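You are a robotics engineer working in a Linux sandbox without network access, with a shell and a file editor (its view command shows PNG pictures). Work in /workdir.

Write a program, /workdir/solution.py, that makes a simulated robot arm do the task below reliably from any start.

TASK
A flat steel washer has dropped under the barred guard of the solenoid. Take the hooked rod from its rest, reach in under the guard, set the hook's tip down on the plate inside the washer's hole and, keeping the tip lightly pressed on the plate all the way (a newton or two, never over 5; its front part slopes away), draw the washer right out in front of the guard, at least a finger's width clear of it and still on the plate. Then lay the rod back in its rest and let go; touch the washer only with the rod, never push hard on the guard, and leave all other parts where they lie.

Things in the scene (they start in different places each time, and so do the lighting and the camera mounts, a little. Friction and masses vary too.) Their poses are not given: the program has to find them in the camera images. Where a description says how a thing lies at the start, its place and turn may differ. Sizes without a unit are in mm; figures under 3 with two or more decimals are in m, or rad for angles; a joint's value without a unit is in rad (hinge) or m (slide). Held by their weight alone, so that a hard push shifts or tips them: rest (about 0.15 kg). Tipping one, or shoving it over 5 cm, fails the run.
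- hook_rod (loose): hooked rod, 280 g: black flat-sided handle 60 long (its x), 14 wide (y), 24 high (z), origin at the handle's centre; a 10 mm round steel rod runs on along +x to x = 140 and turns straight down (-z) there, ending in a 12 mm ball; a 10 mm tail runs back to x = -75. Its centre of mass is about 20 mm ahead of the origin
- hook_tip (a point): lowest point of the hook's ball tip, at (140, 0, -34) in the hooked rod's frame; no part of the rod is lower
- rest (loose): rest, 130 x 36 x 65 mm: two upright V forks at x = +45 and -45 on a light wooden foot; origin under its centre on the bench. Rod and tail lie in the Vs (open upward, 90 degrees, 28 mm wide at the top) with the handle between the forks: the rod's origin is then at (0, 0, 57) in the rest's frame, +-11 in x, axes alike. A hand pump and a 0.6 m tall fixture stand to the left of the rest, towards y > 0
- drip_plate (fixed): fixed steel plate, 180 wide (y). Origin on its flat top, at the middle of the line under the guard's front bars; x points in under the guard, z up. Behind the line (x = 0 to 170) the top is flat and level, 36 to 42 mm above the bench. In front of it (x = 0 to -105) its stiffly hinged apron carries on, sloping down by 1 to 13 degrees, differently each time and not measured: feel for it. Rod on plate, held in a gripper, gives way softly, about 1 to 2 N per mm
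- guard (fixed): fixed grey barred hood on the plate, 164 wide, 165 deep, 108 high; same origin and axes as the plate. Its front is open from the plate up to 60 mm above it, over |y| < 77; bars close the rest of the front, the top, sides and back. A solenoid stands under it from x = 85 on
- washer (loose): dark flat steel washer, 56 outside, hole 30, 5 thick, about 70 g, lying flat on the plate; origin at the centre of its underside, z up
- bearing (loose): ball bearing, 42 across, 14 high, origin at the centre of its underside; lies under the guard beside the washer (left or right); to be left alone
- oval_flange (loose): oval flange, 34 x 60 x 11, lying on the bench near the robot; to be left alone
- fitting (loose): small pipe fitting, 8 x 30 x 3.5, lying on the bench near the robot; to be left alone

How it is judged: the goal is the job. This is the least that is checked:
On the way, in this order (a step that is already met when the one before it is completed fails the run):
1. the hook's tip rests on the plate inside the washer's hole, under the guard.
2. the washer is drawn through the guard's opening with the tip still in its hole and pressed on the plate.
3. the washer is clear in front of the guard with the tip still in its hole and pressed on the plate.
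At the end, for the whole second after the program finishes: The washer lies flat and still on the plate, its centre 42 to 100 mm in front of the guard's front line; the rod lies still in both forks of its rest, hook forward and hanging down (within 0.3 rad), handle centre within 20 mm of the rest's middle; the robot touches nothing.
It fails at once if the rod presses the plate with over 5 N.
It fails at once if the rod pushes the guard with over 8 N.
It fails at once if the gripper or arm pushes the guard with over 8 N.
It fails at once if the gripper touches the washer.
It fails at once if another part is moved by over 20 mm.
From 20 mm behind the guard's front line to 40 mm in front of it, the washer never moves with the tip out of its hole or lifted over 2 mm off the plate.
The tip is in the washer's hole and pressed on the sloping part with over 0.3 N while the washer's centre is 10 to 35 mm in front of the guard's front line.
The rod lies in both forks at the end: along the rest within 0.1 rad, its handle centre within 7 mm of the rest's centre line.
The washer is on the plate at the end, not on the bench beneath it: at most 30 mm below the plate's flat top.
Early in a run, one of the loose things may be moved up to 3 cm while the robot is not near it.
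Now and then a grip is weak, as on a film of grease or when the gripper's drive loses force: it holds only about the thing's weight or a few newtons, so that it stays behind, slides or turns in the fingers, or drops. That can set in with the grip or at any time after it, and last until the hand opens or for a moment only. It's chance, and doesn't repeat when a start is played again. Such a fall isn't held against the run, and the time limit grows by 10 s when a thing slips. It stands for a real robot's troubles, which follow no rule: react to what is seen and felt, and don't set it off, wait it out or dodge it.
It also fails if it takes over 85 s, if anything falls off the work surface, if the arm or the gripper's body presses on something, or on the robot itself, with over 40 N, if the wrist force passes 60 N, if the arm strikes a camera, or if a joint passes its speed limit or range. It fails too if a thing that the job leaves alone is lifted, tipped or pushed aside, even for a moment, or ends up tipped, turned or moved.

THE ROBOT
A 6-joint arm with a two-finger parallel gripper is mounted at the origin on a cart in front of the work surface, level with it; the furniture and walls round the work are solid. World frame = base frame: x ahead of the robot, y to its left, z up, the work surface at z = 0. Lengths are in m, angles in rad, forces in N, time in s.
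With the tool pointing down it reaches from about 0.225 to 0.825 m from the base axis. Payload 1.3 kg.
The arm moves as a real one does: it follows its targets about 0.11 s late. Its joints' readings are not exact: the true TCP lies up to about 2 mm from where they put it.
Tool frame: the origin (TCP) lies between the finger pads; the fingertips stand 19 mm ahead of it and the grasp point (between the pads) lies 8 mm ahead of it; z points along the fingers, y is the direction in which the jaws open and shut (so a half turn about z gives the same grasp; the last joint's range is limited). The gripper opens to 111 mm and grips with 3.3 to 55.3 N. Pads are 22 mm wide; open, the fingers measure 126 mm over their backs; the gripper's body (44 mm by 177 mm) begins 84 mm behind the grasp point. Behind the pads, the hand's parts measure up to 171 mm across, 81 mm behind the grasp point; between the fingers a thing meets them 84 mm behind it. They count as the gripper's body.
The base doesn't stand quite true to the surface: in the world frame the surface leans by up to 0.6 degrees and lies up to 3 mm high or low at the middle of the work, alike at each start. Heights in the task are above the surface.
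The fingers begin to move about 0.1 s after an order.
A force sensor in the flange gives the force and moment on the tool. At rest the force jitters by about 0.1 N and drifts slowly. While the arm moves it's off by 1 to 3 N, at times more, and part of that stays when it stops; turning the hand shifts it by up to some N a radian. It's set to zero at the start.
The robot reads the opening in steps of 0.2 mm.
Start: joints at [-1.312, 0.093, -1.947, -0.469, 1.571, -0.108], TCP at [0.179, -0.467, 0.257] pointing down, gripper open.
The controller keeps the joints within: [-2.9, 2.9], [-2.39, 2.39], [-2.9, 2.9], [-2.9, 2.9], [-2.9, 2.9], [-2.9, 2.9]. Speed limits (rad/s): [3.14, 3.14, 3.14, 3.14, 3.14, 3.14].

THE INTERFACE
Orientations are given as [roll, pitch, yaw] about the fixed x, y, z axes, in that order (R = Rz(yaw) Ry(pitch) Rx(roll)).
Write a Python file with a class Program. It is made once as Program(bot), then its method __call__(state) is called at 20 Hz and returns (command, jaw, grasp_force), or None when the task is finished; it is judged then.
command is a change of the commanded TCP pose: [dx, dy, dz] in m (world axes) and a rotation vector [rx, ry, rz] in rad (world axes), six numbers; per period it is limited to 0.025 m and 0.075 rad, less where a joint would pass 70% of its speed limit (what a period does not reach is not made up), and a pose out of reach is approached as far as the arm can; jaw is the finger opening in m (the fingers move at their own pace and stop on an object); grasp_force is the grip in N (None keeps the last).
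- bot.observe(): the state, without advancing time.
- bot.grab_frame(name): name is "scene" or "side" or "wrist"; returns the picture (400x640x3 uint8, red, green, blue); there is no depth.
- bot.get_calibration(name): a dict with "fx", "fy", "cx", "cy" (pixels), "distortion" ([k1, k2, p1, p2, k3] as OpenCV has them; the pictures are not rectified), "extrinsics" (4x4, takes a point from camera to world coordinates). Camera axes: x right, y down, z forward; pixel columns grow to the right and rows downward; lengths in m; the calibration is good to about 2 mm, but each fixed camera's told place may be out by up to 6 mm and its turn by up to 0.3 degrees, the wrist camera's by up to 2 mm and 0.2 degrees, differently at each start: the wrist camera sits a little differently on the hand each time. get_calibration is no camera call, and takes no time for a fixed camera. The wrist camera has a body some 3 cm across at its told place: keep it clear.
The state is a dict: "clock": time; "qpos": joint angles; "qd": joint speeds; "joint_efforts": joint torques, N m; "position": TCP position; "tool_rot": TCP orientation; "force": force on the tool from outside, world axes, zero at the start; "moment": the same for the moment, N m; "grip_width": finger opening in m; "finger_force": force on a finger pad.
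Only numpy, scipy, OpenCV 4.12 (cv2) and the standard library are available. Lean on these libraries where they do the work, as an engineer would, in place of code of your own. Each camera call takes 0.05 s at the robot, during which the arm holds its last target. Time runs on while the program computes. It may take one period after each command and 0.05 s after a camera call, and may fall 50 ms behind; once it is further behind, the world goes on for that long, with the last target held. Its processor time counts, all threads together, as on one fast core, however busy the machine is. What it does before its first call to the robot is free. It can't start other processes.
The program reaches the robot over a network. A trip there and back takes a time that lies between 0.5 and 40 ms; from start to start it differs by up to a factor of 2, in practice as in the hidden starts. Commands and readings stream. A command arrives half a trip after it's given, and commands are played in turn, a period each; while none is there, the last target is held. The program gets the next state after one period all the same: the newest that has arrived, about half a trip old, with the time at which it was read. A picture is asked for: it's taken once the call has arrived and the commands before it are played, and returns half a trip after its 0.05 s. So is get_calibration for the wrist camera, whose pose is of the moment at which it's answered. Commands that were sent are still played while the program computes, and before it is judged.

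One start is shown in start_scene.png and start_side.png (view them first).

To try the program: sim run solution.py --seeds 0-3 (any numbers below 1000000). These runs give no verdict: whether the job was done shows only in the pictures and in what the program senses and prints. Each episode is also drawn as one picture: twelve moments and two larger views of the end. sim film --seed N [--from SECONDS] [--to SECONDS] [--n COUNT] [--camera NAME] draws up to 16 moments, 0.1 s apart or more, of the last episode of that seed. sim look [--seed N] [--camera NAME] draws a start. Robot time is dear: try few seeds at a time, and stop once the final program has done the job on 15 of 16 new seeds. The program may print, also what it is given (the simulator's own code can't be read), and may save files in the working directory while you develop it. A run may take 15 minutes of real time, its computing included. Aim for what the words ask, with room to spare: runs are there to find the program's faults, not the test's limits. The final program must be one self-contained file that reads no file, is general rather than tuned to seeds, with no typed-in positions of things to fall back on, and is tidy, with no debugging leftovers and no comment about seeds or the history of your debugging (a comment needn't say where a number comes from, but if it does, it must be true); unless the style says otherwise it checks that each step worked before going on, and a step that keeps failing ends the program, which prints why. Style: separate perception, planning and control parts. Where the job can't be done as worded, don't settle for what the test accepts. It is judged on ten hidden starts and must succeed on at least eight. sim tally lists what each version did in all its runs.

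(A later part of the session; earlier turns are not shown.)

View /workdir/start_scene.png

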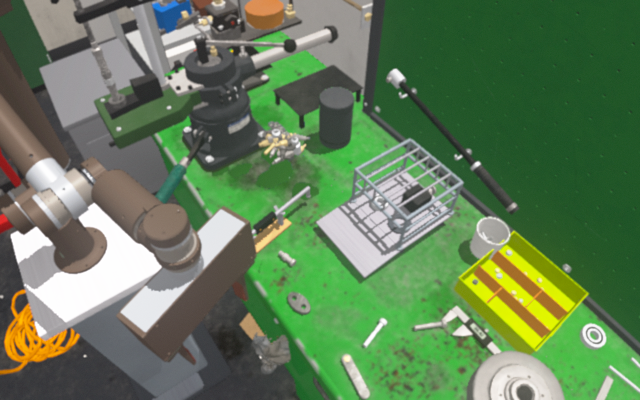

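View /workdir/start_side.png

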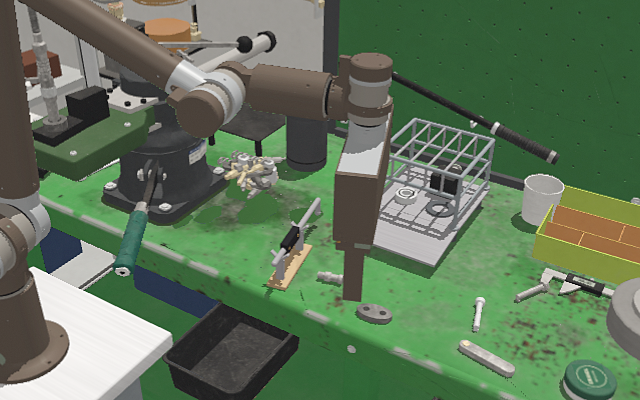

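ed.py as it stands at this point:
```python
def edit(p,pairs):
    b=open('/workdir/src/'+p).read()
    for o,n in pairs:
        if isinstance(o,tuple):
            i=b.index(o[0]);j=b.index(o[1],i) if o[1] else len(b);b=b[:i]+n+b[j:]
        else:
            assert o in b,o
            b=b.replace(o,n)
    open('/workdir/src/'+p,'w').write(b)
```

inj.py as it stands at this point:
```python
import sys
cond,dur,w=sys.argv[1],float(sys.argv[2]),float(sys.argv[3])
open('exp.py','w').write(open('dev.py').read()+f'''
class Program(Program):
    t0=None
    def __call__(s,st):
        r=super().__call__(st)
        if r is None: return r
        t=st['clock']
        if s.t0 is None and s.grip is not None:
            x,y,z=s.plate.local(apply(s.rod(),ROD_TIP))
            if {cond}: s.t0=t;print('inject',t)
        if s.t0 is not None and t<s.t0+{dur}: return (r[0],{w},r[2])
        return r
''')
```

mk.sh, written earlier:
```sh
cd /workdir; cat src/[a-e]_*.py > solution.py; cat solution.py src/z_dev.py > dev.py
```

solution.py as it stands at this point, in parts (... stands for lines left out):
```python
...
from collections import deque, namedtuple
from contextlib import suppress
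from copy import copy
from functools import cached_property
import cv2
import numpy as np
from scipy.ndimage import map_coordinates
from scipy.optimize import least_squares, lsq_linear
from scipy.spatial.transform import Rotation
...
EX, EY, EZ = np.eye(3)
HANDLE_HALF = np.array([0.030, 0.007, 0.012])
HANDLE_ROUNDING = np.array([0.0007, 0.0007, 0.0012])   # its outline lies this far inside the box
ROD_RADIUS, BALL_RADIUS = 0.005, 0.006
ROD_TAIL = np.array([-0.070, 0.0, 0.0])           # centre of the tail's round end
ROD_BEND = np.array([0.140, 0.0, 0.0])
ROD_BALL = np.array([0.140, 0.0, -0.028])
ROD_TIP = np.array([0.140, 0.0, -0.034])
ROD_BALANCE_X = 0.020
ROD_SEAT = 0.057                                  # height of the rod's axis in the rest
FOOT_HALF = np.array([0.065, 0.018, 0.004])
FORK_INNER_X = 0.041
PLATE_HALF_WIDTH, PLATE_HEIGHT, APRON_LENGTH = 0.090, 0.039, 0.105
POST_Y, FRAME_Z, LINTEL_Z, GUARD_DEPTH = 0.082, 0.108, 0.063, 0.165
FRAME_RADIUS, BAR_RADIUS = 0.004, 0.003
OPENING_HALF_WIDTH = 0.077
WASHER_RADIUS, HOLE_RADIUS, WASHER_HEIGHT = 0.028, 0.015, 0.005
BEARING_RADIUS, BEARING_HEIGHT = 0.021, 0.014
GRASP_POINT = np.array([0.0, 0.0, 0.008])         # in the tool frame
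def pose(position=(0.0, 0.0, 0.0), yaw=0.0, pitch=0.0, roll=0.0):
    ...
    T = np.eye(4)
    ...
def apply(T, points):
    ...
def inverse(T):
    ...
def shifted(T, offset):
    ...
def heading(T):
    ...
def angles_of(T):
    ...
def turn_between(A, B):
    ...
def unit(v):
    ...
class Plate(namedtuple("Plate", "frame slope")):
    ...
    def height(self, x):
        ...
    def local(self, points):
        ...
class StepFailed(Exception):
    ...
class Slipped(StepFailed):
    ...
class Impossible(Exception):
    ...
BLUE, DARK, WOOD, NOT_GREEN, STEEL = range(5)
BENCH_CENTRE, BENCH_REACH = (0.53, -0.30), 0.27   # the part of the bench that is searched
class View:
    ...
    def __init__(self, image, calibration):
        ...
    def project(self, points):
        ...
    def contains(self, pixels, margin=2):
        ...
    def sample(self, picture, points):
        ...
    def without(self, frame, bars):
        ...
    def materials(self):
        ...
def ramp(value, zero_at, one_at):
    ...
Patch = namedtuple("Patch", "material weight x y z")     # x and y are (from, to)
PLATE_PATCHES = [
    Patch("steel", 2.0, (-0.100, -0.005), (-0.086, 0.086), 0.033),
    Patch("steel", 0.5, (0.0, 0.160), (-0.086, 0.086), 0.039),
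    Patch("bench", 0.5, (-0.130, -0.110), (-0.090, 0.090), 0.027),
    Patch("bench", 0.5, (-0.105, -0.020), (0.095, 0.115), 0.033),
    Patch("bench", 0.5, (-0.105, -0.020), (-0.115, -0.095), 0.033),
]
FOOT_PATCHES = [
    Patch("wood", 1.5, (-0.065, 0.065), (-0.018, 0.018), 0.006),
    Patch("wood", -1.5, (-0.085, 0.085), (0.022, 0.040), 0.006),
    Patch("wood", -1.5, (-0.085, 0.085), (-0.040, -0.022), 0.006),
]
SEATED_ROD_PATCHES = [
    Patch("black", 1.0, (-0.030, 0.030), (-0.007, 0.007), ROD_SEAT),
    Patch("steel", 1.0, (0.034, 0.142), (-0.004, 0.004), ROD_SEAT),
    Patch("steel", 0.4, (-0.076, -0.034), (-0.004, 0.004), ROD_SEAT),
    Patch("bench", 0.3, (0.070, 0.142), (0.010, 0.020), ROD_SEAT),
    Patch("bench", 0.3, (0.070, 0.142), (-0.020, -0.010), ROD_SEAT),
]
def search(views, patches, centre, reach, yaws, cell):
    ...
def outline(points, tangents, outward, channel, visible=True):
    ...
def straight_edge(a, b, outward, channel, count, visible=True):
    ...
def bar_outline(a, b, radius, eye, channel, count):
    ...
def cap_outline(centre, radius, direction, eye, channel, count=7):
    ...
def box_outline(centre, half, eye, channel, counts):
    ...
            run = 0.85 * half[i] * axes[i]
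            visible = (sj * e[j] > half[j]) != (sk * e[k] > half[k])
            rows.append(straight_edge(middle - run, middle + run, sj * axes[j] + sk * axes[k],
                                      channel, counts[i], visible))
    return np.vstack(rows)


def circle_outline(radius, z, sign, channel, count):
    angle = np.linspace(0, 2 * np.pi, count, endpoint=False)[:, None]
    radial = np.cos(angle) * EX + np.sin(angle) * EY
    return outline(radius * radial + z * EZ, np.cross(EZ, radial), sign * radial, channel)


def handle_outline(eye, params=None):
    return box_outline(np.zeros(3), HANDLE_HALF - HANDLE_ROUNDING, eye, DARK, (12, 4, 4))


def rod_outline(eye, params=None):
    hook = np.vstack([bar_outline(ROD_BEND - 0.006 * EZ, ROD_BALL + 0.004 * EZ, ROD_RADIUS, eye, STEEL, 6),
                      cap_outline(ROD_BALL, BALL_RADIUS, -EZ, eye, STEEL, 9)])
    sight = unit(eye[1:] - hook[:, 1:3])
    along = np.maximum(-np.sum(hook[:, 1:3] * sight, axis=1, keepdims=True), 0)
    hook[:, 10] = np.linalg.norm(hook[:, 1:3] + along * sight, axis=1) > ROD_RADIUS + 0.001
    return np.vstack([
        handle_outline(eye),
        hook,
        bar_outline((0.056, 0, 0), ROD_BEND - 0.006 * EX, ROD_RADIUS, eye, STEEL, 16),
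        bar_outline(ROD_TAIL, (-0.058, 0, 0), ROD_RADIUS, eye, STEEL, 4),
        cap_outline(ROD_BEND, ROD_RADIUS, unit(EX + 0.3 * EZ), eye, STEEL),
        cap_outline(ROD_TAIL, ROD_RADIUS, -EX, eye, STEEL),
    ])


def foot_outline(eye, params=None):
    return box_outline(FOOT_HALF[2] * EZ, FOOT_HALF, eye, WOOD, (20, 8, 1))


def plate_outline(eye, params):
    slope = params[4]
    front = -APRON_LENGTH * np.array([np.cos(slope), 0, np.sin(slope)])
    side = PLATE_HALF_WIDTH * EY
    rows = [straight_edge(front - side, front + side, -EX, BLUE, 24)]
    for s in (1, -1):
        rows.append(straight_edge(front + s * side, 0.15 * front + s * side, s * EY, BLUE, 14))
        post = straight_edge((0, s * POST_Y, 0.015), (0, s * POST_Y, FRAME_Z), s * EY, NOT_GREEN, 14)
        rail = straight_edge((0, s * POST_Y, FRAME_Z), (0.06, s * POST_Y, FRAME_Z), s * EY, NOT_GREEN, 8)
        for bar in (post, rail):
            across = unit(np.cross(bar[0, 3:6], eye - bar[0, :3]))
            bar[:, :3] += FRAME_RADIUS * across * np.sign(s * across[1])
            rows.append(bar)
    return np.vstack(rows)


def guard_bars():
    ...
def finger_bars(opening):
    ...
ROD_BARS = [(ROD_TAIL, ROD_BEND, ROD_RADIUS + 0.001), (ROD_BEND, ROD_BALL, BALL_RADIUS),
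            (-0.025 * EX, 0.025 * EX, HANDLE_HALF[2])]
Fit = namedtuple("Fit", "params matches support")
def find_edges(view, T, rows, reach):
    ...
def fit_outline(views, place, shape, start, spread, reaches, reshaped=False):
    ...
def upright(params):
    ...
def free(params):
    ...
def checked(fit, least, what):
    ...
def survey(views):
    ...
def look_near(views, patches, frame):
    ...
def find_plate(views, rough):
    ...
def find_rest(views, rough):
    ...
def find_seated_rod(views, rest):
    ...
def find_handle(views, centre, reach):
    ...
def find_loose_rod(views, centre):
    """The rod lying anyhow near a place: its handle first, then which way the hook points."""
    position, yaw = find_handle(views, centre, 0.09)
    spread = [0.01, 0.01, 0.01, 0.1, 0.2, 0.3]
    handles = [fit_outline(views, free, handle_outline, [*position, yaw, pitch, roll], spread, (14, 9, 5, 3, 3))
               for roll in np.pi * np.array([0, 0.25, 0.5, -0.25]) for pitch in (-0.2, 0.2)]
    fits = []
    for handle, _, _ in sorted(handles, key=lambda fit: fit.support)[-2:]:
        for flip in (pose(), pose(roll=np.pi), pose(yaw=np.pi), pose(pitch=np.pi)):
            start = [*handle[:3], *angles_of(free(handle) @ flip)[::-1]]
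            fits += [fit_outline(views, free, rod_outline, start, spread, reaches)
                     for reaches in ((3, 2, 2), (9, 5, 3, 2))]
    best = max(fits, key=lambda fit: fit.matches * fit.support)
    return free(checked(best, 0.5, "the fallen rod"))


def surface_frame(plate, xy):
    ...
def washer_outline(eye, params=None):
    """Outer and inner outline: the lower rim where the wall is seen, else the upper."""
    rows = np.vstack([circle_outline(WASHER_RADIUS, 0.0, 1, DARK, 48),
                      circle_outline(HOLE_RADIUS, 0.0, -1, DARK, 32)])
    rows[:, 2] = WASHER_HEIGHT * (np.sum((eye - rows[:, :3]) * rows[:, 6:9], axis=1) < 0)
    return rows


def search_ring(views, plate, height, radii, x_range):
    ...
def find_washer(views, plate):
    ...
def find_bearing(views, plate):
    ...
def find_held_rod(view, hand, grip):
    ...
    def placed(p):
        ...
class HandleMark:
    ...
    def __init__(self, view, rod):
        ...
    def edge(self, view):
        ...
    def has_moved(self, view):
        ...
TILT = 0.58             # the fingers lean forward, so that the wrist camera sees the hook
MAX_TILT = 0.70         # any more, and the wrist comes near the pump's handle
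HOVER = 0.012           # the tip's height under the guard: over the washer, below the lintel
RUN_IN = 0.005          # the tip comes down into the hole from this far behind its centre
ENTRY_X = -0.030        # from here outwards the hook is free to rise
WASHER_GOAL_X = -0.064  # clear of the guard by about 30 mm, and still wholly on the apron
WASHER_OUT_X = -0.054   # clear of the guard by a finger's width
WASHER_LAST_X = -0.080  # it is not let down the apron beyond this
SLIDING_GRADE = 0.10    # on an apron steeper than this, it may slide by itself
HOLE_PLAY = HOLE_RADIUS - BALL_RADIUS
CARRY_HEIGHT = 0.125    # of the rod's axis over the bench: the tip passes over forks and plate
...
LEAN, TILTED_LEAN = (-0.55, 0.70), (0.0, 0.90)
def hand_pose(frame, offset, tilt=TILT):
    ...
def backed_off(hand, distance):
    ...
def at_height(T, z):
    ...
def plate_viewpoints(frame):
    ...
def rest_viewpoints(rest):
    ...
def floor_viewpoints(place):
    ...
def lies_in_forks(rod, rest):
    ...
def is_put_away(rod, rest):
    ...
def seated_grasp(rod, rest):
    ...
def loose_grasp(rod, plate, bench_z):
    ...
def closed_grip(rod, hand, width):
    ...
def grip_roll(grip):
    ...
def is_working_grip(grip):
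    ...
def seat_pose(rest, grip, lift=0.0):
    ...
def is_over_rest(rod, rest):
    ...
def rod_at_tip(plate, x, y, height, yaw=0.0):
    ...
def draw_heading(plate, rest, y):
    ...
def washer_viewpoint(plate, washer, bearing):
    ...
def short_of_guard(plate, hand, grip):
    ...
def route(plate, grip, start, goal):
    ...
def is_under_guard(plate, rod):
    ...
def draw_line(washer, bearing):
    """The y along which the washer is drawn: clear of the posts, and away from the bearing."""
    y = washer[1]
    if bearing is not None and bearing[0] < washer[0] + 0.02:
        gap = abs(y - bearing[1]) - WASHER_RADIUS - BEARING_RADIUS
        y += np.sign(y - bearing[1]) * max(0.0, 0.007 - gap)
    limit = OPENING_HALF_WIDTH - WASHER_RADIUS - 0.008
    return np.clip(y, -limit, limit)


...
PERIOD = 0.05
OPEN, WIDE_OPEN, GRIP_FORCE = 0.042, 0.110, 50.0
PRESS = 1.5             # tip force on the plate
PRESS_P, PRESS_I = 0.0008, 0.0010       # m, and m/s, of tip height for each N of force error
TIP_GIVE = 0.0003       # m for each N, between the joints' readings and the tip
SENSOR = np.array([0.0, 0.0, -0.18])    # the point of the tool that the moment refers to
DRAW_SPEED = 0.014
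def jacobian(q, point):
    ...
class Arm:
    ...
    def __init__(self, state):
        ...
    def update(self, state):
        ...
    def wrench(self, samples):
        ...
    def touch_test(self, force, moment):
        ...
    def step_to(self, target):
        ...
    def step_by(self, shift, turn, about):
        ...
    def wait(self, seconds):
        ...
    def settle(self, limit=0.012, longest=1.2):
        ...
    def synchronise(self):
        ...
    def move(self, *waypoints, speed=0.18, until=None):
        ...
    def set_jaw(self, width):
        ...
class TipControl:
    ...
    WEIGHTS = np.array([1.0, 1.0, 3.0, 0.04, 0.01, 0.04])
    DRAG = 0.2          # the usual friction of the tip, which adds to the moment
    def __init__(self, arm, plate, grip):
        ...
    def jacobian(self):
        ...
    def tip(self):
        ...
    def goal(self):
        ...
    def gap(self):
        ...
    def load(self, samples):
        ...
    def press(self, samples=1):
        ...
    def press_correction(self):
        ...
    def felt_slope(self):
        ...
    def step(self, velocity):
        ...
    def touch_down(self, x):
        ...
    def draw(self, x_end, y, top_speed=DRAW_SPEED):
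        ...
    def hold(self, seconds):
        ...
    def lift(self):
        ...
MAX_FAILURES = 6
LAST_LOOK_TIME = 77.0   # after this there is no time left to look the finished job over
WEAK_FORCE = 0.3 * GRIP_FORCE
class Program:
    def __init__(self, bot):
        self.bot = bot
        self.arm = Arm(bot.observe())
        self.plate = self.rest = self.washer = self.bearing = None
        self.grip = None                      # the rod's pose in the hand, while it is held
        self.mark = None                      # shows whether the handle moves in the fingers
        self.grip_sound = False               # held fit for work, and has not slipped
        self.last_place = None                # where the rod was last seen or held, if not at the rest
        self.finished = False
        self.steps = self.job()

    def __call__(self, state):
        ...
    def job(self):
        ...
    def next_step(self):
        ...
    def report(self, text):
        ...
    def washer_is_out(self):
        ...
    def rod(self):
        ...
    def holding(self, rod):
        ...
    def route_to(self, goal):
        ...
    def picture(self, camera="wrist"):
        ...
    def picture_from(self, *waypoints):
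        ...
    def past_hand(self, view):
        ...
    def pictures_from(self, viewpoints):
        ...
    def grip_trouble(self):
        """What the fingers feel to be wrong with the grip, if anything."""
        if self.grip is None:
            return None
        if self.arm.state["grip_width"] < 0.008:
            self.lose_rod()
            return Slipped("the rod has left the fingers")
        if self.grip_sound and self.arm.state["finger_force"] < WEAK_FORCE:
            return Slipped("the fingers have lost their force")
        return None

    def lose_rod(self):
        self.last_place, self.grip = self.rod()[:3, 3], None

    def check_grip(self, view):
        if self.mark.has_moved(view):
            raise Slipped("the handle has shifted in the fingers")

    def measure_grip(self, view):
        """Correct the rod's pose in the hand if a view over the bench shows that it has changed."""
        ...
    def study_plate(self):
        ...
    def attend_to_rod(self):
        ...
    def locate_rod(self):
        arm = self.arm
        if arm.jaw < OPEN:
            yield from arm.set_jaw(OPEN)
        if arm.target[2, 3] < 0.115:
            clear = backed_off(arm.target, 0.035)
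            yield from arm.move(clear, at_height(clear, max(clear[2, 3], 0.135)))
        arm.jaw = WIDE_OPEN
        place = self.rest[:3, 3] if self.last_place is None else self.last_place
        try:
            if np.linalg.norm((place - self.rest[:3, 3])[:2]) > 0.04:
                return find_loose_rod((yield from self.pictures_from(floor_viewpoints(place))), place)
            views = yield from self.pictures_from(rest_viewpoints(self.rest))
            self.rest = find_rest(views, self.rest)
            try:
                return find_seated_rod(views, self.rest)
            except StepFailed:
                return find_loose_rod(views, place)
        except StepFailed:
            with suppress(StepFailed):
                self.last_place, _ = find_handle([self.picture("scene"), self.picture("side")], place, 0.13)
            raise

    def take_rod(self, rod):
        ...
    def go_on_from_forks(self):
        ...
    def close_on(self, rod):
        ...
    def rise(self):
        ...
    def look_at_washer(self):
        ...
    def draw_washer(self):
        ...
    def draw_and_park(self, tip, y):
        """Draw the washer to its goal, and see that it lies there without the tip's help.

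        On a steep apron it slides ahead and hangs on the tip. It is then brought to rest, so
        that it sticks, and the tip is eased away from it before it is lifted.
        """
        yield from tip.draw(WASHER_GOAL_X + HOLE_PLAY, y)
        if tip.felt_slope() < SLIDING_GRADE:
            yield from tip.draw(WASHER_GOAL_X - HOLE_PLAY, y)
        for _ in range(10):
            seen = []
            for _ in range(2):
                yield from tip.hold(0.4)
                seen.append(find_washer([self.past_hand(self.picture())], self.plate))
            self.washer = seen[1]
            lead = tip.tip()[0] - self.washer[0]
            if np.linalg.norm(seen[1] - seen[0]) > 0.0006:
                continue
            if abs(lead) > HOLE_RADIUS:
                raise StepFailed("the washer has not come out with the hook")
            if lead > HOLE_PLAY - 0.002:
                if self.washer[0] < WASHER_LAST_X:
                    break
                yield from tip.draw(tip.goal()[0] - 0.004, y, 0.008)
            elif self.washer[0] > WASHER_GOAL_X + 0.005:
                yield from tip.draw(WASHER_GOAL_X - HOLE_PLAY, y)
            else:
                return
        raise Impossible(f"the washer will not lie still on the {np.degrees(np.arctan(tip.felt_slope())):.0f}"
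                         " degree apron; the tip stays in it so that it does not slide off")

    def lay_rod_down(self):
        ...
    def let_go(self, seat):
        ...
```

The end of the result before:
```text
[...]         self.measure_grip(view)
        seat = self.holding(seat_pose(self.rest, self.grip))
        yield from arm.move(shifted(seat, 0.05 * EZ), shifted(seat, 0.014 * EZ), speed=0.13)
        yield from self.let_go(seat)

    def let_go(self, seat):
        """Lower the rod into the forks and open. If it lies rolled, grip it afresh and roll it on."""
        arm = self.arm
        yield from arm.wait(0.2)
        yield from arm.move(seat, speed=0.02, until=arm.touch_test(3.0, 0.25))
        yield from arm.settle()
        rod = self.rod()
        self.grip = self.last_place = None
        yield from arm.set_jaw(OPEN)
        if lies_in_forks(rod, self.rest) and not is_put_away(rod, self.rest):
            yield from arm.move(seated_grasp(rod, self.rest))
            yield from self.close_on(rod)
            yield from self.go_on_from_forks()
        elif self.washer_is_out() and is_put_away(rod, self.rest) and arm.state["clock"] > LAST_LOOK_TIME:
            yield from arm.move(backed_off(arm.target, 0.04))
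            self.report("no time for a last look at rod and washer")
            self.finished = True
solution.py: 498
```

```bash
cd /workdir; python3 - <<'E'
from ed import edit
edit('e_prog.py',[
("""        except StepFailed:
            self.washer = np.array""","""        except StepFailed:
            self.grip_sound = False
            self.washer = np.array"""),
("""            self.lose_rod()
""","""            self.last_place, self.grip = self.rod()[:3, 3], None
"""),
(("    def lose_rod","    def check_grip"),""),
("""        raise Impossible(f"the washer will not lie still on the {np.degrees(np.arctan(tip.felt_slope())):.0f}"
                         " degree apron; the tip stays in it so that it does not slide off")""",
"""        slope = np.degrees(np.arctan(tip.felt_slope()))
        raise Impossible(f"the washer will not lie still on the {slope:.1f} degree apron; "
                         "the tip stays in it so that it does not slide off")"""),
("self.grip_sound = False               # held fit for work, and has not slipped","self.grip_sound = False               # held fit for work, and not in doubt"),
])
edit('c_plan.py',[
("""    if bearing is not None and bearing[0] < washer[0] + 0.02:""","""    if bearing is not None and bearing[0] < washer[0] + 0.02 and abs(y - bearing[1]) > WASHER_RADIUS:"""),])
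edit('b_perc.py',[
("""    handles = [fit_outline(views, free, handle_outline, [*position, yaw, pitch, roll], spread, (14, 9, 5, 3, 3))
""","""    handles = [fit_outline(views, free, handle_outline, [*position, yaw, pitch, roll], spread,
                           (14, 9, 5, 3, 3))
"""),
("def circle_outline(radius, z, sign,","def circle_outline(radius, sign,"),("radius * radial + z * EZ","radius * radial"),
("(WASHER_RADIUS, 0.0, 1,","(WASHER_RADIUS, 1,"),("(HOLE_RADIUS, 0.0, -1,","(HOLE_RADIUS, -1,"),
("def rod_outline(eye, params=None):\n","def rod_outline(eye, params=None):\n    \"\"\"The whole rod; the hook is not visible where the shaft lies in the line of sight.\"\"\"\n"),
("def plate_outline(eye, params):\n","def plate_outline(eye, params):\n    \"\"\"The apron's edges, and the outer sides of the guard's front posts and top rails.\"\"\"\n"),
])
E
sh mk.sh; sed -n 354,760p solution.py
```

```bash
cd /workdir; python3 inj.py "x<-.025 and z<.001 and abs(y)<.06 and t>20" 0.0 0.0; python3 - <<'E'
s=open('/workdir/exp.py').read()
s=s.replace("        if s.t0 is not None and t<s.t0+0.0: return (r[0],0.0,r[2])","        if s.t0 is not None and r[1]>0: s.over=True\n        if s.t0 is not None and not hasattr(s,'over'): return (r[0],r[1],3.3)")
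open('/workdir/exp.py','w').write(s)
E
sim run exp.py --seeds 10-10
```

```text
Fit = namedtuple("Fit", "params matches support")


def find_edges(view, T, rows, reach):
    """For each outline row: the strongest falling edge across it, its normal, and two flags."""
    points = apply(T, rows[:, :3])
    pixels = view.project(points)
    tangent = unit(view.project(points + 1e-3 * rows[:, 3:6] @ T[:3, :3].T) - pixels)
    outward = view.project(points + 1e-3 * rows[:, 6:9] @ T[:3, :3].T) - pixels
    normal = tangent[:, ::-1] * (1, -1)
    normal *= np.sign(np.sum(normal * outward, axis=1, keepdims=True))
    steps = np.arange(-reach - 1, reach + 1.01, 0.5)
    line = pixels[:, None] + steps[:, None] * normal[:, None]
    channel = np.broadcast_to(rows[:, 9:10], line.shape[:2])
    values = map_coordinates(view.channels, [channel, line[..., 1], line[..., 0]], order=1, mode="nearest")
    fall = values[:, :-2] - values[:, 2:]
    fall = np.where(rows[:, 9:10] == STEEL, np.abs(fall), fall)
    peak = 1 + np.argmax((fall * (1 - 0.4 * (steps[1:-1] / reach) ** 2))[:, 1:-1], axis=1)
    before, top, after = (fall[np.arange(len(rows)), peak + i] for i in (-1, 0, 1))
    refine = np.clip(0.5 * (after - before) / np.maximum(2 * top - before - after, 1e-6), -1, 1)
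    edges = pixels + (steps[peak + 1] + 0.5 * refine)[:, None] * normal
    seen = (rows[:, 10] > 0) & view.contains(pixels)
    seen &= map_coordinates(view.hidden, pixels.T[::-1], order=0, mode="nearest") == 0
    return edges, normal, seen, seen & (top > 3.0)


def fit_outline(views, place, shape, start, spread, reaches, reshaped=False):
    """Fit parameters: place(params) is the model's pose, shape(eye, params) its outline.

    spread says how far each parameter is expected from its start; reaches are the
    shrinking search distances, in pixels, of the successive rounds. reshaped says that
    the outline itself depends on the parameters.
    """
    start, spread = np.array(start, float), np.array(spread, float)
    params = start
    for reach in reaches:
        trials = np.vstack([params, params + np.diag(0.01 * spread)])
        poses = [place(p) for p in trials]
        T, blocks, count = poses[0], [], 0
        for view in views:
            eye = apply(inverse(T), view.eye)
            rows = shape(eye, params)
            edges, normal, seen, found = find_edges(view, T, rows, reach)
            count += seen.sum()
            points = [apply(P, (shape(eye, p) if reshaped else rows)[found, :3])
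                      for P, p in zip(poses, trials)]
            offsets = np.sum((view.project(points) - edges[found]) * normal[found], axis=2)
            blocks.append(np.vstack([(offsets[1:] - offsets[0]) / 0.01, offsets[0]]).T)
        system = np.vstack(blocks)
        if len(system) < 8:
            return Fit(params, 0, 0.0)
        A = np.vstack([system[:, :-1], np.eye(len(start))])
        b = np.concatenate([system[:, -1], (params - start) / spread])
        solution = least_squares(lambda d: A @ d + b, np.zeros(len(start)), jac=lambda d: A.copy(),
                                 loss="cauchy", f_scale=max(0.7, reach / 4), ftol=1e-4)
        params = params + solution.x * spread
    matches = np.sum(np.abs(solution.fun[:len(system)]) < 1.2)
    return Fit(params, matches, matches / count)


def upright(params):
    return pose(params[:3], params[3])


def free(params):
    return pose(params[:3], *params[3:])


def checked(fit, least, what):
    if fit.support < least:
        raise StepFailed(f"{what} does not match the pictures ({fit.support:.0%} of its outline)")
    return fit.params


# ---- The parts ----
def survey(views):
    """Rough frames of the plate and of the rest, from the fixed cameras."""
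    yaws = np.arange(-0.9, 0.91, 0.075)
    frames = []
    for what, patches, z in (("plate", PLATE_PATCHES, PLATE_HEIGHT),
                             ("rest", FOOT_PATCHES + SEATED_ROD_PATCHES, 0.0)):
        (x, y, yaw), score = search(views, patches, BENCH_CENTRE, BENCH_REACH, yaws, 0.005)
        if score < 0.25:
            raise StepFailed(f"the {what} is not to be seen on the bench")
        frames.append(pose((x, y, z), yaw))
    return frames


def look_near(views, patches, frame):
    """Place and heading of a patch model, sought around where it was last seen."""
    yaws = heading(frame) + np.arange(-0.32, 0.33, 0.04)
    return search(views, patches, frame[:2, 3], 0.05, yaws, 0.003)[0]


def find_plate(views, rough):
    x, y, yaw = look_near(views[:1], PLATE_PATCHES, rough)
    fit = fit_outline(views, upright, plate_outline, [x, y, PLATE_HEIGHT, yaw, 0.12],
                      [0.01, 0.01, 0.005, 0.05, 0.1], (16, 12, 8, 4, 3), reshaped=True)
    params = checked(fit, 0.6, "the plate")
    return Plate(upright(params), params[4])


def find_rest(views, rough):
    """The rest's frame, by its wooden foot. One view cannot tell its height, which then stays."""
    spread = [0.01, 0.01, 0.003 if len(views) > 1 else 1e-4, 0.1]
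    fits = []
    for patches in (FOOT_PATCHES, FOOT_PATCHES + SEATED_ROD_PATCHES):
        x, y, yaw = look_near(views, patches, rough)
        fits += [fit_outline(views, upright, foot_outline, [x, y, rough[2, 3], yaw], spread, reaches)
                 for reaches in ((6, 4, 3, 3), (14, 8, 4, 3))]
    return upright(checked(max(fits, key=lambda fit: fit.matches), 0.4, "the rest"))


def find_seated_rod(views, rest):
    """The rod lying level in the rest, rolled by any angle."""
    x, y, yaw = look_near(views, SEATED_ROD_PATCHES, rest)
    fits = []
    for roll in sorted(np.arange(-5, 7) * np.pi / 6, key=abs):
        fits.append(fit_outline(views, free, rod_outline, [x, y, rest[2, 3] + ROD_SEAT, yaw, 0.0, roll],
                                [0.01, 0.01, 0.003, 0.05, 1e-4, 0.2], (9, 5, 3, 3)))
        if fits[-1].support > 0.88:
            break
    return free(checked(max(fits, key=lambda fit: fit.support), 0.65, "the rod in its rest"))


def find_handle(views, centre, reach):
    """Rough position and heading (to half a turn) of the black handle, lying anyhow."""
    found = []
    for z in np.arange(0.010, 0.075, 0.015):
        patches = [Patch("black", 1.0, (-0.028, 0.028), (-0.008, 0.008), z),
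                   Patch("black", -2.0, (-0.050, 0.050), (0.018, 0.030), z),
                   Patch("black", -2.0, (-0.050, 0.050), (-0.030, -0.018), z),
                   Patch("black", -0.5, (0.038, 0.050), (-0.012, 0.012), z),
                   Patch("black", -0.5, (-0.050, -0.038), (-0.012, 0.012), z)]
        (x, y, yaw), score = search(views, patches, centre, reach, np.arange(-1.5, 1.6, 0.2), 0.004)
        found.append((score, x, y, z, yaw))
    score, x, y, z, yaw = max(found)
    if score < 0.15:
        raise StepFailed("the rod is not to be seen")
    return np.array([x, y, z]), yaw


def find_loose_rod(views, centre):
    """The rod lying anyhow near a place: its handle first, then which way the hook points."""
    position, yaw = find_handle(views, centre, 0.09)
    spread = [0.01, 0.01, 0.01, 0.1, 0.2, 0.3]
    handles = [fit_outline(views, free, handle_outline, [*position, yaw, pitch, roll], spread,
                           (14, 9, 5, 3, 3))
               for roll in np.pi * np.array([0, 0.25, 0.5, -0.25]) for pitch in (-0.2, 0.2)]
    fits = []
    for handle, _, _ in sorted(handles, key=lambda fit: fit.support)[-2:]:
        for flip in (pose(), pose(roll=np.pi), pose(yaw=np.pi), pose(pitch=np.pi)):
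            start = [*handle[:3], *angles_of(free(handle) @ flip)[::-1]]
            fits += [fit_outline(views, free, rod_outline, start, spread, reaches)
                     for reaches in ((3, 2, 2), (9, 5, 3, 2))]
    best = max(fits, key=lambda fit: fit.matches * fit.support)
    return free(checked(best, 0.5, "the fallen rod"))


def surface_frame(plate, xy):
    """Frame of a flat thing that lies on the plate with its centre at xy."""
    tilt = -plate.slope if xy[0] < 0 else 0.0
    return plate.frame @ pose((xy[0], xy[1], plate.height(xy[0])), pitch=tilt)


def washer_outline(eye, params=None):
    """Outer and inner outline: the lower rim where the wall is seen, else the upper."""
    rows = np.vstack([circle_outline(WASHER_RADIUS, 1, DARK, 48),
                      circle_outline(HOLE_RADIUS, -1, DARK, 32)])
    rows[:, 2] = WASHER_HEIGHT * (np.sum((eye - rows[:, :3]) * rows[:, 6:9], axis=1) < 0)
    return rows


def search_ring(views, plate, height, radii, x_range):
    """Place on the plate that best shows a dark ring, radii = (from, ring in, ring out, to)."""
    cell = 0.0015
    k = int(radii[3] / cell) + 1
    gx, gy = np.meshgrid(np.arange(x_range[0] - k * cell, x_range[1] + k * cell, cell),
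                         np.arange(-0.066 - k * cell, 0.066 + k * cell, cell))
    grid = apply(plate.frame, np.dstack([gx, gy, plate.height(gx) + height]))
    r = np.hypot(*np.mgrid[-k:k + 1, -k:k + 1]) * cell
    zones = [(r >= radii[0]) & (r < radii[1] - cell), (r >= radii[1]) & (r <= radii[2]),
             (r > radii[2] + cell) & (r <= radii[3])]
    zones = [(zone / zone.sum()).astype(np.float32) for zone in zones]
    sums, shares = 0, 0
    for view in views:
        valid = view.sample(1 - view.hidden, grid)
        shade = np.log(np.clip(view.sample(view.grey, grid), 25, 255))
        shade = np.maximum(shade - np.percentile(shade[valid >= valid.max()], 80), -1.0)
        sums = sums + np.array([cv2.matchTemplate(shade * valid, z, cv2.TM_CCORR) for z in zones])
        shares = shares + np.array([cv2.matchTemplate(valid, z, cv2.TM_CCORR) for z in zones])
    inner, ring, outer = sums / np.maximum(shares, 1e-3)
    trust = ramp(shares[0], 0.05, 0.4)        # the rod may hide most of the hole
    contrast = outer - ring + trust * ((inner - outer) / 2 - np.abs(inner - outer) / 4)
    seen = ramp(shares[1:].min(axis=0), 0.1, 0.35) * (0.7 + 0.3 * trust)
    _, top, _, (i, j) = cv2.minMaxLoc(contrast * seen)
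    return np.array([gx[j + k, i + k], gy[j + k, i + k]]), top


def find_washer(views, plate):
    """The washer's centre (x, y) in the plate's frame."""
    views = [view.without(plate.frame, guard_bars()) for view in views]
    xy, contrast = search_ring(views, plate, 0.003, (0.0, HOLE_RADIUS, WASHER_RADIUS, 0.036), (-0.1, 0.085))
    if contrast < 0.15:
        raise StepFailed("the washer is not to be seen on the plate")
    fit = fit_outline(views, lambda p: surface_frame(plate, p), washer_outline, xy, [0.004, 0.004], (5, 3, 2))
    return checked(fit, 0.35, "the washer")


def find_bearing(views, plate):
    """The bearing's centre in the plate's frame, by its dark seal; None if it does not show."""
    views = [view.without(plate.frame, guard_bars()) for view in views]
    xy, contrast = search_ring(views, plate, BEARING_HEIGHT, (0.008, 0.0135, 0.016, 0.021), (0.0, 0.085))
    return xy if contrast > 0.3 else None


def find_held_rod(view, hand, grip):
    """The rod's pose in the hand, and whether its end showed clearly.

    Between flat pads it can only slide in their plane and turn about the jaws' axis.
    """
    def placed(p):
        return hand @ pose(GRASP_POINT + p[:3], roll=p[3], pitch=p[4]) @ pose(-GRASP_POINT) @ grip

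    turns = np.arange(-1.1, 0.6, 0.01)
    axis = np.outer([0.130, 0.135, 0.140, 0.149, 0.151, 0.153], EX)
    no_steel = np.maximum(view.materials["bench"], view.materials["black"])
    beyond = view.sample(no_steel, [apply(placed([0, 0, 0, 0, t]), axis) for t in turns])
    ends_here = beyond[:, 3:].mean(axis=1) - beyond[:, :3].mean(axis=1)
    clear = ends_here.max() > 0.7
    turn = turns[np.argmax(ends_here - 0.3 * np.abs(turns))] if clear else 0.0
    fit = fit_outline([view], placed, rod_outline, [0, 0, 0, 0, turn], [0.002, 0.001, 0.002, 0.01, 0.1],
                      (12, 7, 4, 3, 3))
    return inverse(hand) @ placed(checked(fit, 0.45, "the rod in the hand")), clear


class HandleMark:
    """Where the handle's front edge lay in the wrist picture when the mark was made."""

    def __init__(self, view, rod):
        self.rod_in_camera = inverse(view.frame) @ rod
        eye = apply(inverse(rod), view.eye)
        facing = 1 + np.argmax(np.abs(eye[1:]))
        middle, along = HANDLE_HALF * (EX + np.sign(eye[facing]) * np.eye(3)[facing]), np.eye(3)[3 - facing]
        self.rows = straight_edge(middle - 0.003 * along, middle + 0.003 * along, EX, STEEL, 7)
        self.pixels = self.edge(view)

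    def edge(self, view):
        return find_edges(view, view.frame @ self.rod_in_camera, self.rows, 14)[0]

    def has_moved(self, view):
        return np.median(np.linalg.norm(self.edge(view) - self.pixels, axis=1)) > 0.7


# ======================================================================================
# Planning
# ======================================================================================
TILT = 0.58             # the fingers lean forward, so that the wrist camera sees the hook
MAX_TILT = 0.70         # any more, and the wrist comes near the pump's handle
HOVER = 0.012           # the tip's height under the guard: over the washer, below the lintel
RUN_IN = 0.005          # the tip comes down into the hole from this far behind its centre
ENTRY_X = -0.030        # from here outwards the hook is free to rise
WASHER_GOAL_X = -0.064  # clear of the guard by about 30 mm, and still wholly on the apron
WASHER_OUT_X = -0.054   # clear of the guard by a finger's width
WASHER_LAST_X = -0.080  # it is not let down the apron beyond this
SLIDING_GRADE = 0.10    # on an apron steeper than this, it may slide by itself
HOLE_PLAY = HOLE_RADIUS - BALL_RADIUS
CARRY_HEIGHT = 0.125    # of the rod's axis over the bench: the tip passes over forks and plate
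# How far the hand may roll at the rest. The pump is on the left (< 0), the guard on the right;
# with the fingers leaning forward the hand keeps further from the guard, but nearer the pump.
LEAN, TILTED_LEAN = (-0.55, 0.70), (0.0, 0.90)


def hand_pose(frame, offset, tilt=TILT):
    """Hand with its grasp point at an offset in a frame, fingers down and leaning along x."""
    return frame @ pose(offset, pitch=-tilt, roll=np.pi) @ pose(-GRASP_POINT)


def backed_off(hand, distance):
    """Hand pose drawn back from a grasp: upwards, in the plane of the pads."""
    across = hand[:3, 1]
    return shifted(hand, distance * unit(EZ - across * across[2]))


def at_height(T, z):
    return shifted(T, (z - T[2, 3]) * EZ)


def plate_viewpoints(frame):
    return [hand_pose(frame, (-0.135, -0.045, 0.150)), hand_pose(frame, (-0.110, 0.040, 0.095))]


def rest_viewpoints(rest):
    return [hand_pose(rest, (-0.035, -0.050, 0.160)), hand_pose(rest, (-0.005, 0.0, 0.130))]


def floor_viewpoints(place):
    """Views of a rod that lies near a place, from both sides and from above."""
    frame = pose((place[0], place[1], 0.0))
    return [hand_pose(frame, (-0.025, -0.055, 0.200), 0.42), hand_pose(frame, (-0.050, 0.040, 0.190), 0.48)]


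def lies_in_forks(rod, rest):
    relative = inverse(rest) @ rod
    _, pitch, yaw = angles_of(relative)
    offset = np.abs(relative[:3, 3] - ROD_SEAT * EZ)
    return bool(np.all(offset < (0.015, 0.005, 0.006)) and abs(yaw) < 0.06 and abs(pitch) < 0.06)


def is_put_away(rod, rest):
    return lies_in_forks(rod, rest) and abs(angles_of(rod)[0]) < 0.18


def seated_grasp(rod, rest):
    """Grip a rod in the forks square to its handle, as near the balance point as there is room."""
    roll = angles_of(rod)[0]
    if -0.25 < roll < TILTED_LEAN[1] + 0.3:
        tilt, lean = TILT, np.clip(roll, *TILTED_LEAN) if roll > 0.1 else 0.0
    else:
        square = roll + np.pi / 2 * np.arange(-2, 3)
        usable = square[(square > LEAN[0] - 0.35) & (square < LEAN[1] + 0.35)]
        tilt, lean = 0.0, np.clip(usable.min() if roll < 0 else usable.max(), *LEAN)
    room = FORK_INNER_X - apply(inverse(rest), rod[:3, 3])[0]
    offset = (min(ROD_BALANCE_X - 0.001, room - 0.019), 0.0, -0.001)
    return hand_pose(rod @ pose(roll=lean - roll), offset, tilt)


def loose_grasp(rod, plate, bench_z):
    """Grip a fallen rod's handle from above, with the fingertips just clear of what it lies on."""
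    roll, pitch, yaw = angles_of(rod)
    if abs(yaw) > 1.9:
        raise Impossible("the fallen rod points back at the robot, beyond the wrist's range")
    lean = np.clip((roll + np.pi / 4) % (np.pi / 2) - np.pi / 4, -0.55, 0.55)
    hand = hand_pose(rod @ pose(roll=lean - roll), (ROD_BALANCE_X - 0.003, 0.0, 0.002), 0.1 + pitch)
    corners = apply(hand, [(x, y, 0.019) for x in (-0.011, 0.011) for y in (-0.028, 0.028)])
    x, y, z = plate.local(corners).T
    over_plate = (x > -APRON_LENGTH) & (np.abs(y) < PLATE_HALF_WIDTH)
    clearance = np.where(over_plate, z - plate.height(x), corners[:, 2] - bench_z).min()
    return hand @ pose(-np.clip(0.003 - clearance, 0.0, 0.008) * EZ)


def closed_grip(rod, hand, width):
    """The rod's pose in the hand. If the opening is a side of the handle, the pads have squared it."""
    misfit = grip_roll(inverse(hand) @ rod)
    if np.abs(width - 2 * HANDLE_HALF[1:]).min() < 0.001:
        rod = rod @ pose(roll=round(misfit / (np.pi / 2)) * np.pi / 2 - misfit)
    return inverse(hand) @ rod


def grip_roll(grip):
    """How far the rod is rolled when the jaws are level and the fingers point down."""
    left = -grip[1, :3]
    return np.arctan2(-left[2], left[1])


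def is_working_grip(grip):
    """Is the rod held hook down, with the hook where the wrist camera sees it?"""
    usual = inverse(hand_pose(pose(), (0, 0, 0)))
    return np.linalg.norm(turn_between(grip, usual)) < 0.15


def seat_pose(rest, grip, lift=0.0):
    """The held rod in the rest, or above it, as near level and hook down as the hand can lean."""
    roll = grip_roll(grip)
    droop = max(0.0, np.arcsin(grip[2, 0]) - MAX_TILT)
    setback = np.clip(FORK_INNER_X - 0.022 - apply(inverse(grip), GRASP_POINT)[0], -0.007, 0.0)
    on_front_fork = rest @ pose((FORK_INNER_X + setback, 0.0, ROD_SEAT + lift), pitch=droop)
    return on_front_fork @ pose(-FORK_INNER_X * EX, roll=roll + np.clip(-roll, *LEAN))


def is_over_rest(rod, rest):
    return np.linalg.norm((rod - rest)[:2, 3]) < 0.03


def rod_at_tip(plate, x, y, height, yaw=0.0):
    """Level rod, pointing in under the guard, with its tip at a height over the plate."""
    return plate.frame @ pose((x, y, plate.height(x) + height), yaw) @ pose(-ROD_TIP)


def draw_heading(plate, rest, y):
    """The least turn of the rod about its tip that keeps handle and fingers clear of the rest."""
    forks = plate.local(apply(rest, [(-0.05, 0, 0), (0.05, 0, 0)]))
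    behind_tip = np.maximum(WASHER_GOAL_X - HOLE_PLAY - forks[:, 0], 0.05)
    needed = (0.052 - (forks[:, 1] - y)) / behind_tip
    return np.arctan(np.clip(needed[behind_tip < 0.24].max(initial=0.0), 0.0, 0.3))


def washer_viewpoint(plate, washer, bearing):
    """Rod pose from which the camera sees washer and bearing past the rod."""
    side = 1.0 if bearing is None or washer[0] < 0 else np.sign(washer[1] - bearing[1])
    return rod_at_tip(plate, min(washer[0], ENTRY_X), washer[1] + 0.035 * side, 0.075)


def short_of_guard(plate, hand, grip):
    """The hand pose, drawn back if need be so that the hook is in front of the guard."""
    beyond = plate.local(apply(hand @ grip, ROD_BEND))[0] - ENTRY_X
    return shifted(hand, -max(beyond, 0.0) * plate.frame[:3, 0])


def route(plate, grip, start, goal):
    """Waypoints that carry the rod round the guard's front corner."""
    return short_of_guard(plate, start, grip), short_of_guard(plate, goal, grip), goal


def is_under_guard(plate, rod):
    x, y, z = plate.local(apply(rod, ROD_BEND))
    return x > ENTRY_X + 0.01 and abs(y) < PLATE_HALF_WIDTH and z < FRAME_Z
```

```text
seed 10: ran (65.49 s, 0.96 s of it while the program computed)
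  peaks (forces smoothed over 0.04 s; joint_speed as a share of its limit): {'wrist_N': 4.11, 'joint_speed': 0.38}
  printed:
    inject 24.375
     25.5 s  the fingers have lost their force
     52.3 s  drawn with 1.3 to 1.9 N on the tip, down a slope of 8.9 degrees
     64.0 s  done: the washer's centre is 65 mm in front of the guard, and the rod is in its rest
    /workdir/d/r_1784714.pkl
    plate [ 0.6284 -0.379   0.0386] -0.21 0.178 rest [ 0.4617 -0.2484 -0.0019] 0.21
    ['bearing [ 0.042  -0.0315] @3.9', 'washer [0.05   0.0368] @3.9', 'washer [0.0496 0.0364] @12.5', 'bearing [ 0.042  -0.0315] @12.5', 'washer [-0.0227  0.0358] @40.9', 'bearing [ 0.042  -0.0315] @40.9', 'washer [-0.0457  0.0354] @48.8', 'washer [-0.0461  0.0355] @49.4', 'washer [-0.0637  0.0356] @51.7', 'washer [-0.0633  0.0355] @52.3', 'washer [-0.0654  0.0359] @54.6', 'bearing None @54.6', 'washer [-0.0654  0.0358] @64.0']
    [' 0.03', '_rod True dtip [ 0.6 -0.6 -1.3] dh [ 0.6 -0.1 -1.2] @11.1', ' 0.03', ' 0.02', '_rod True dtip [ 0.7 -0.4  1.4] dh [ 0.   0.2 -1.5] @29.0', ' 0.97', ' 0.04', '_rod True dtip [ 1.1 -0.9  0.9] dh [ 0.8 -0.3 -0.2] @39.5', ' 0.04', ' 0.02', '_rod True dtip [ 0.3 -1.1 -0. ] dh [ 0.1 -0.4 -0.7] @55.9', ' 0.02']
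    support [0.95, 0.82, 0.65, 0.65, 0.65, 0.65] ['seated_rod [ 0.4615 -0.251   0.0568] [0.0141 0.     0.205 ] @7.0', 'seated_rod [ 0.4613 -0.25    0.0549] [-0.0126 -0.      0.2111] @35.6', 'seated_rod [ 0.4612 -0.249   0.055 ] [-0.0172 -0.      0.2131] @62.5']
    press -0.30..1.89 max 1.89  Fz mean 1.74 level 1.2 slope 0.1954441176315595
seed 10 drawn, picture: /workdir/pics/film_26_10.png
1 run
```

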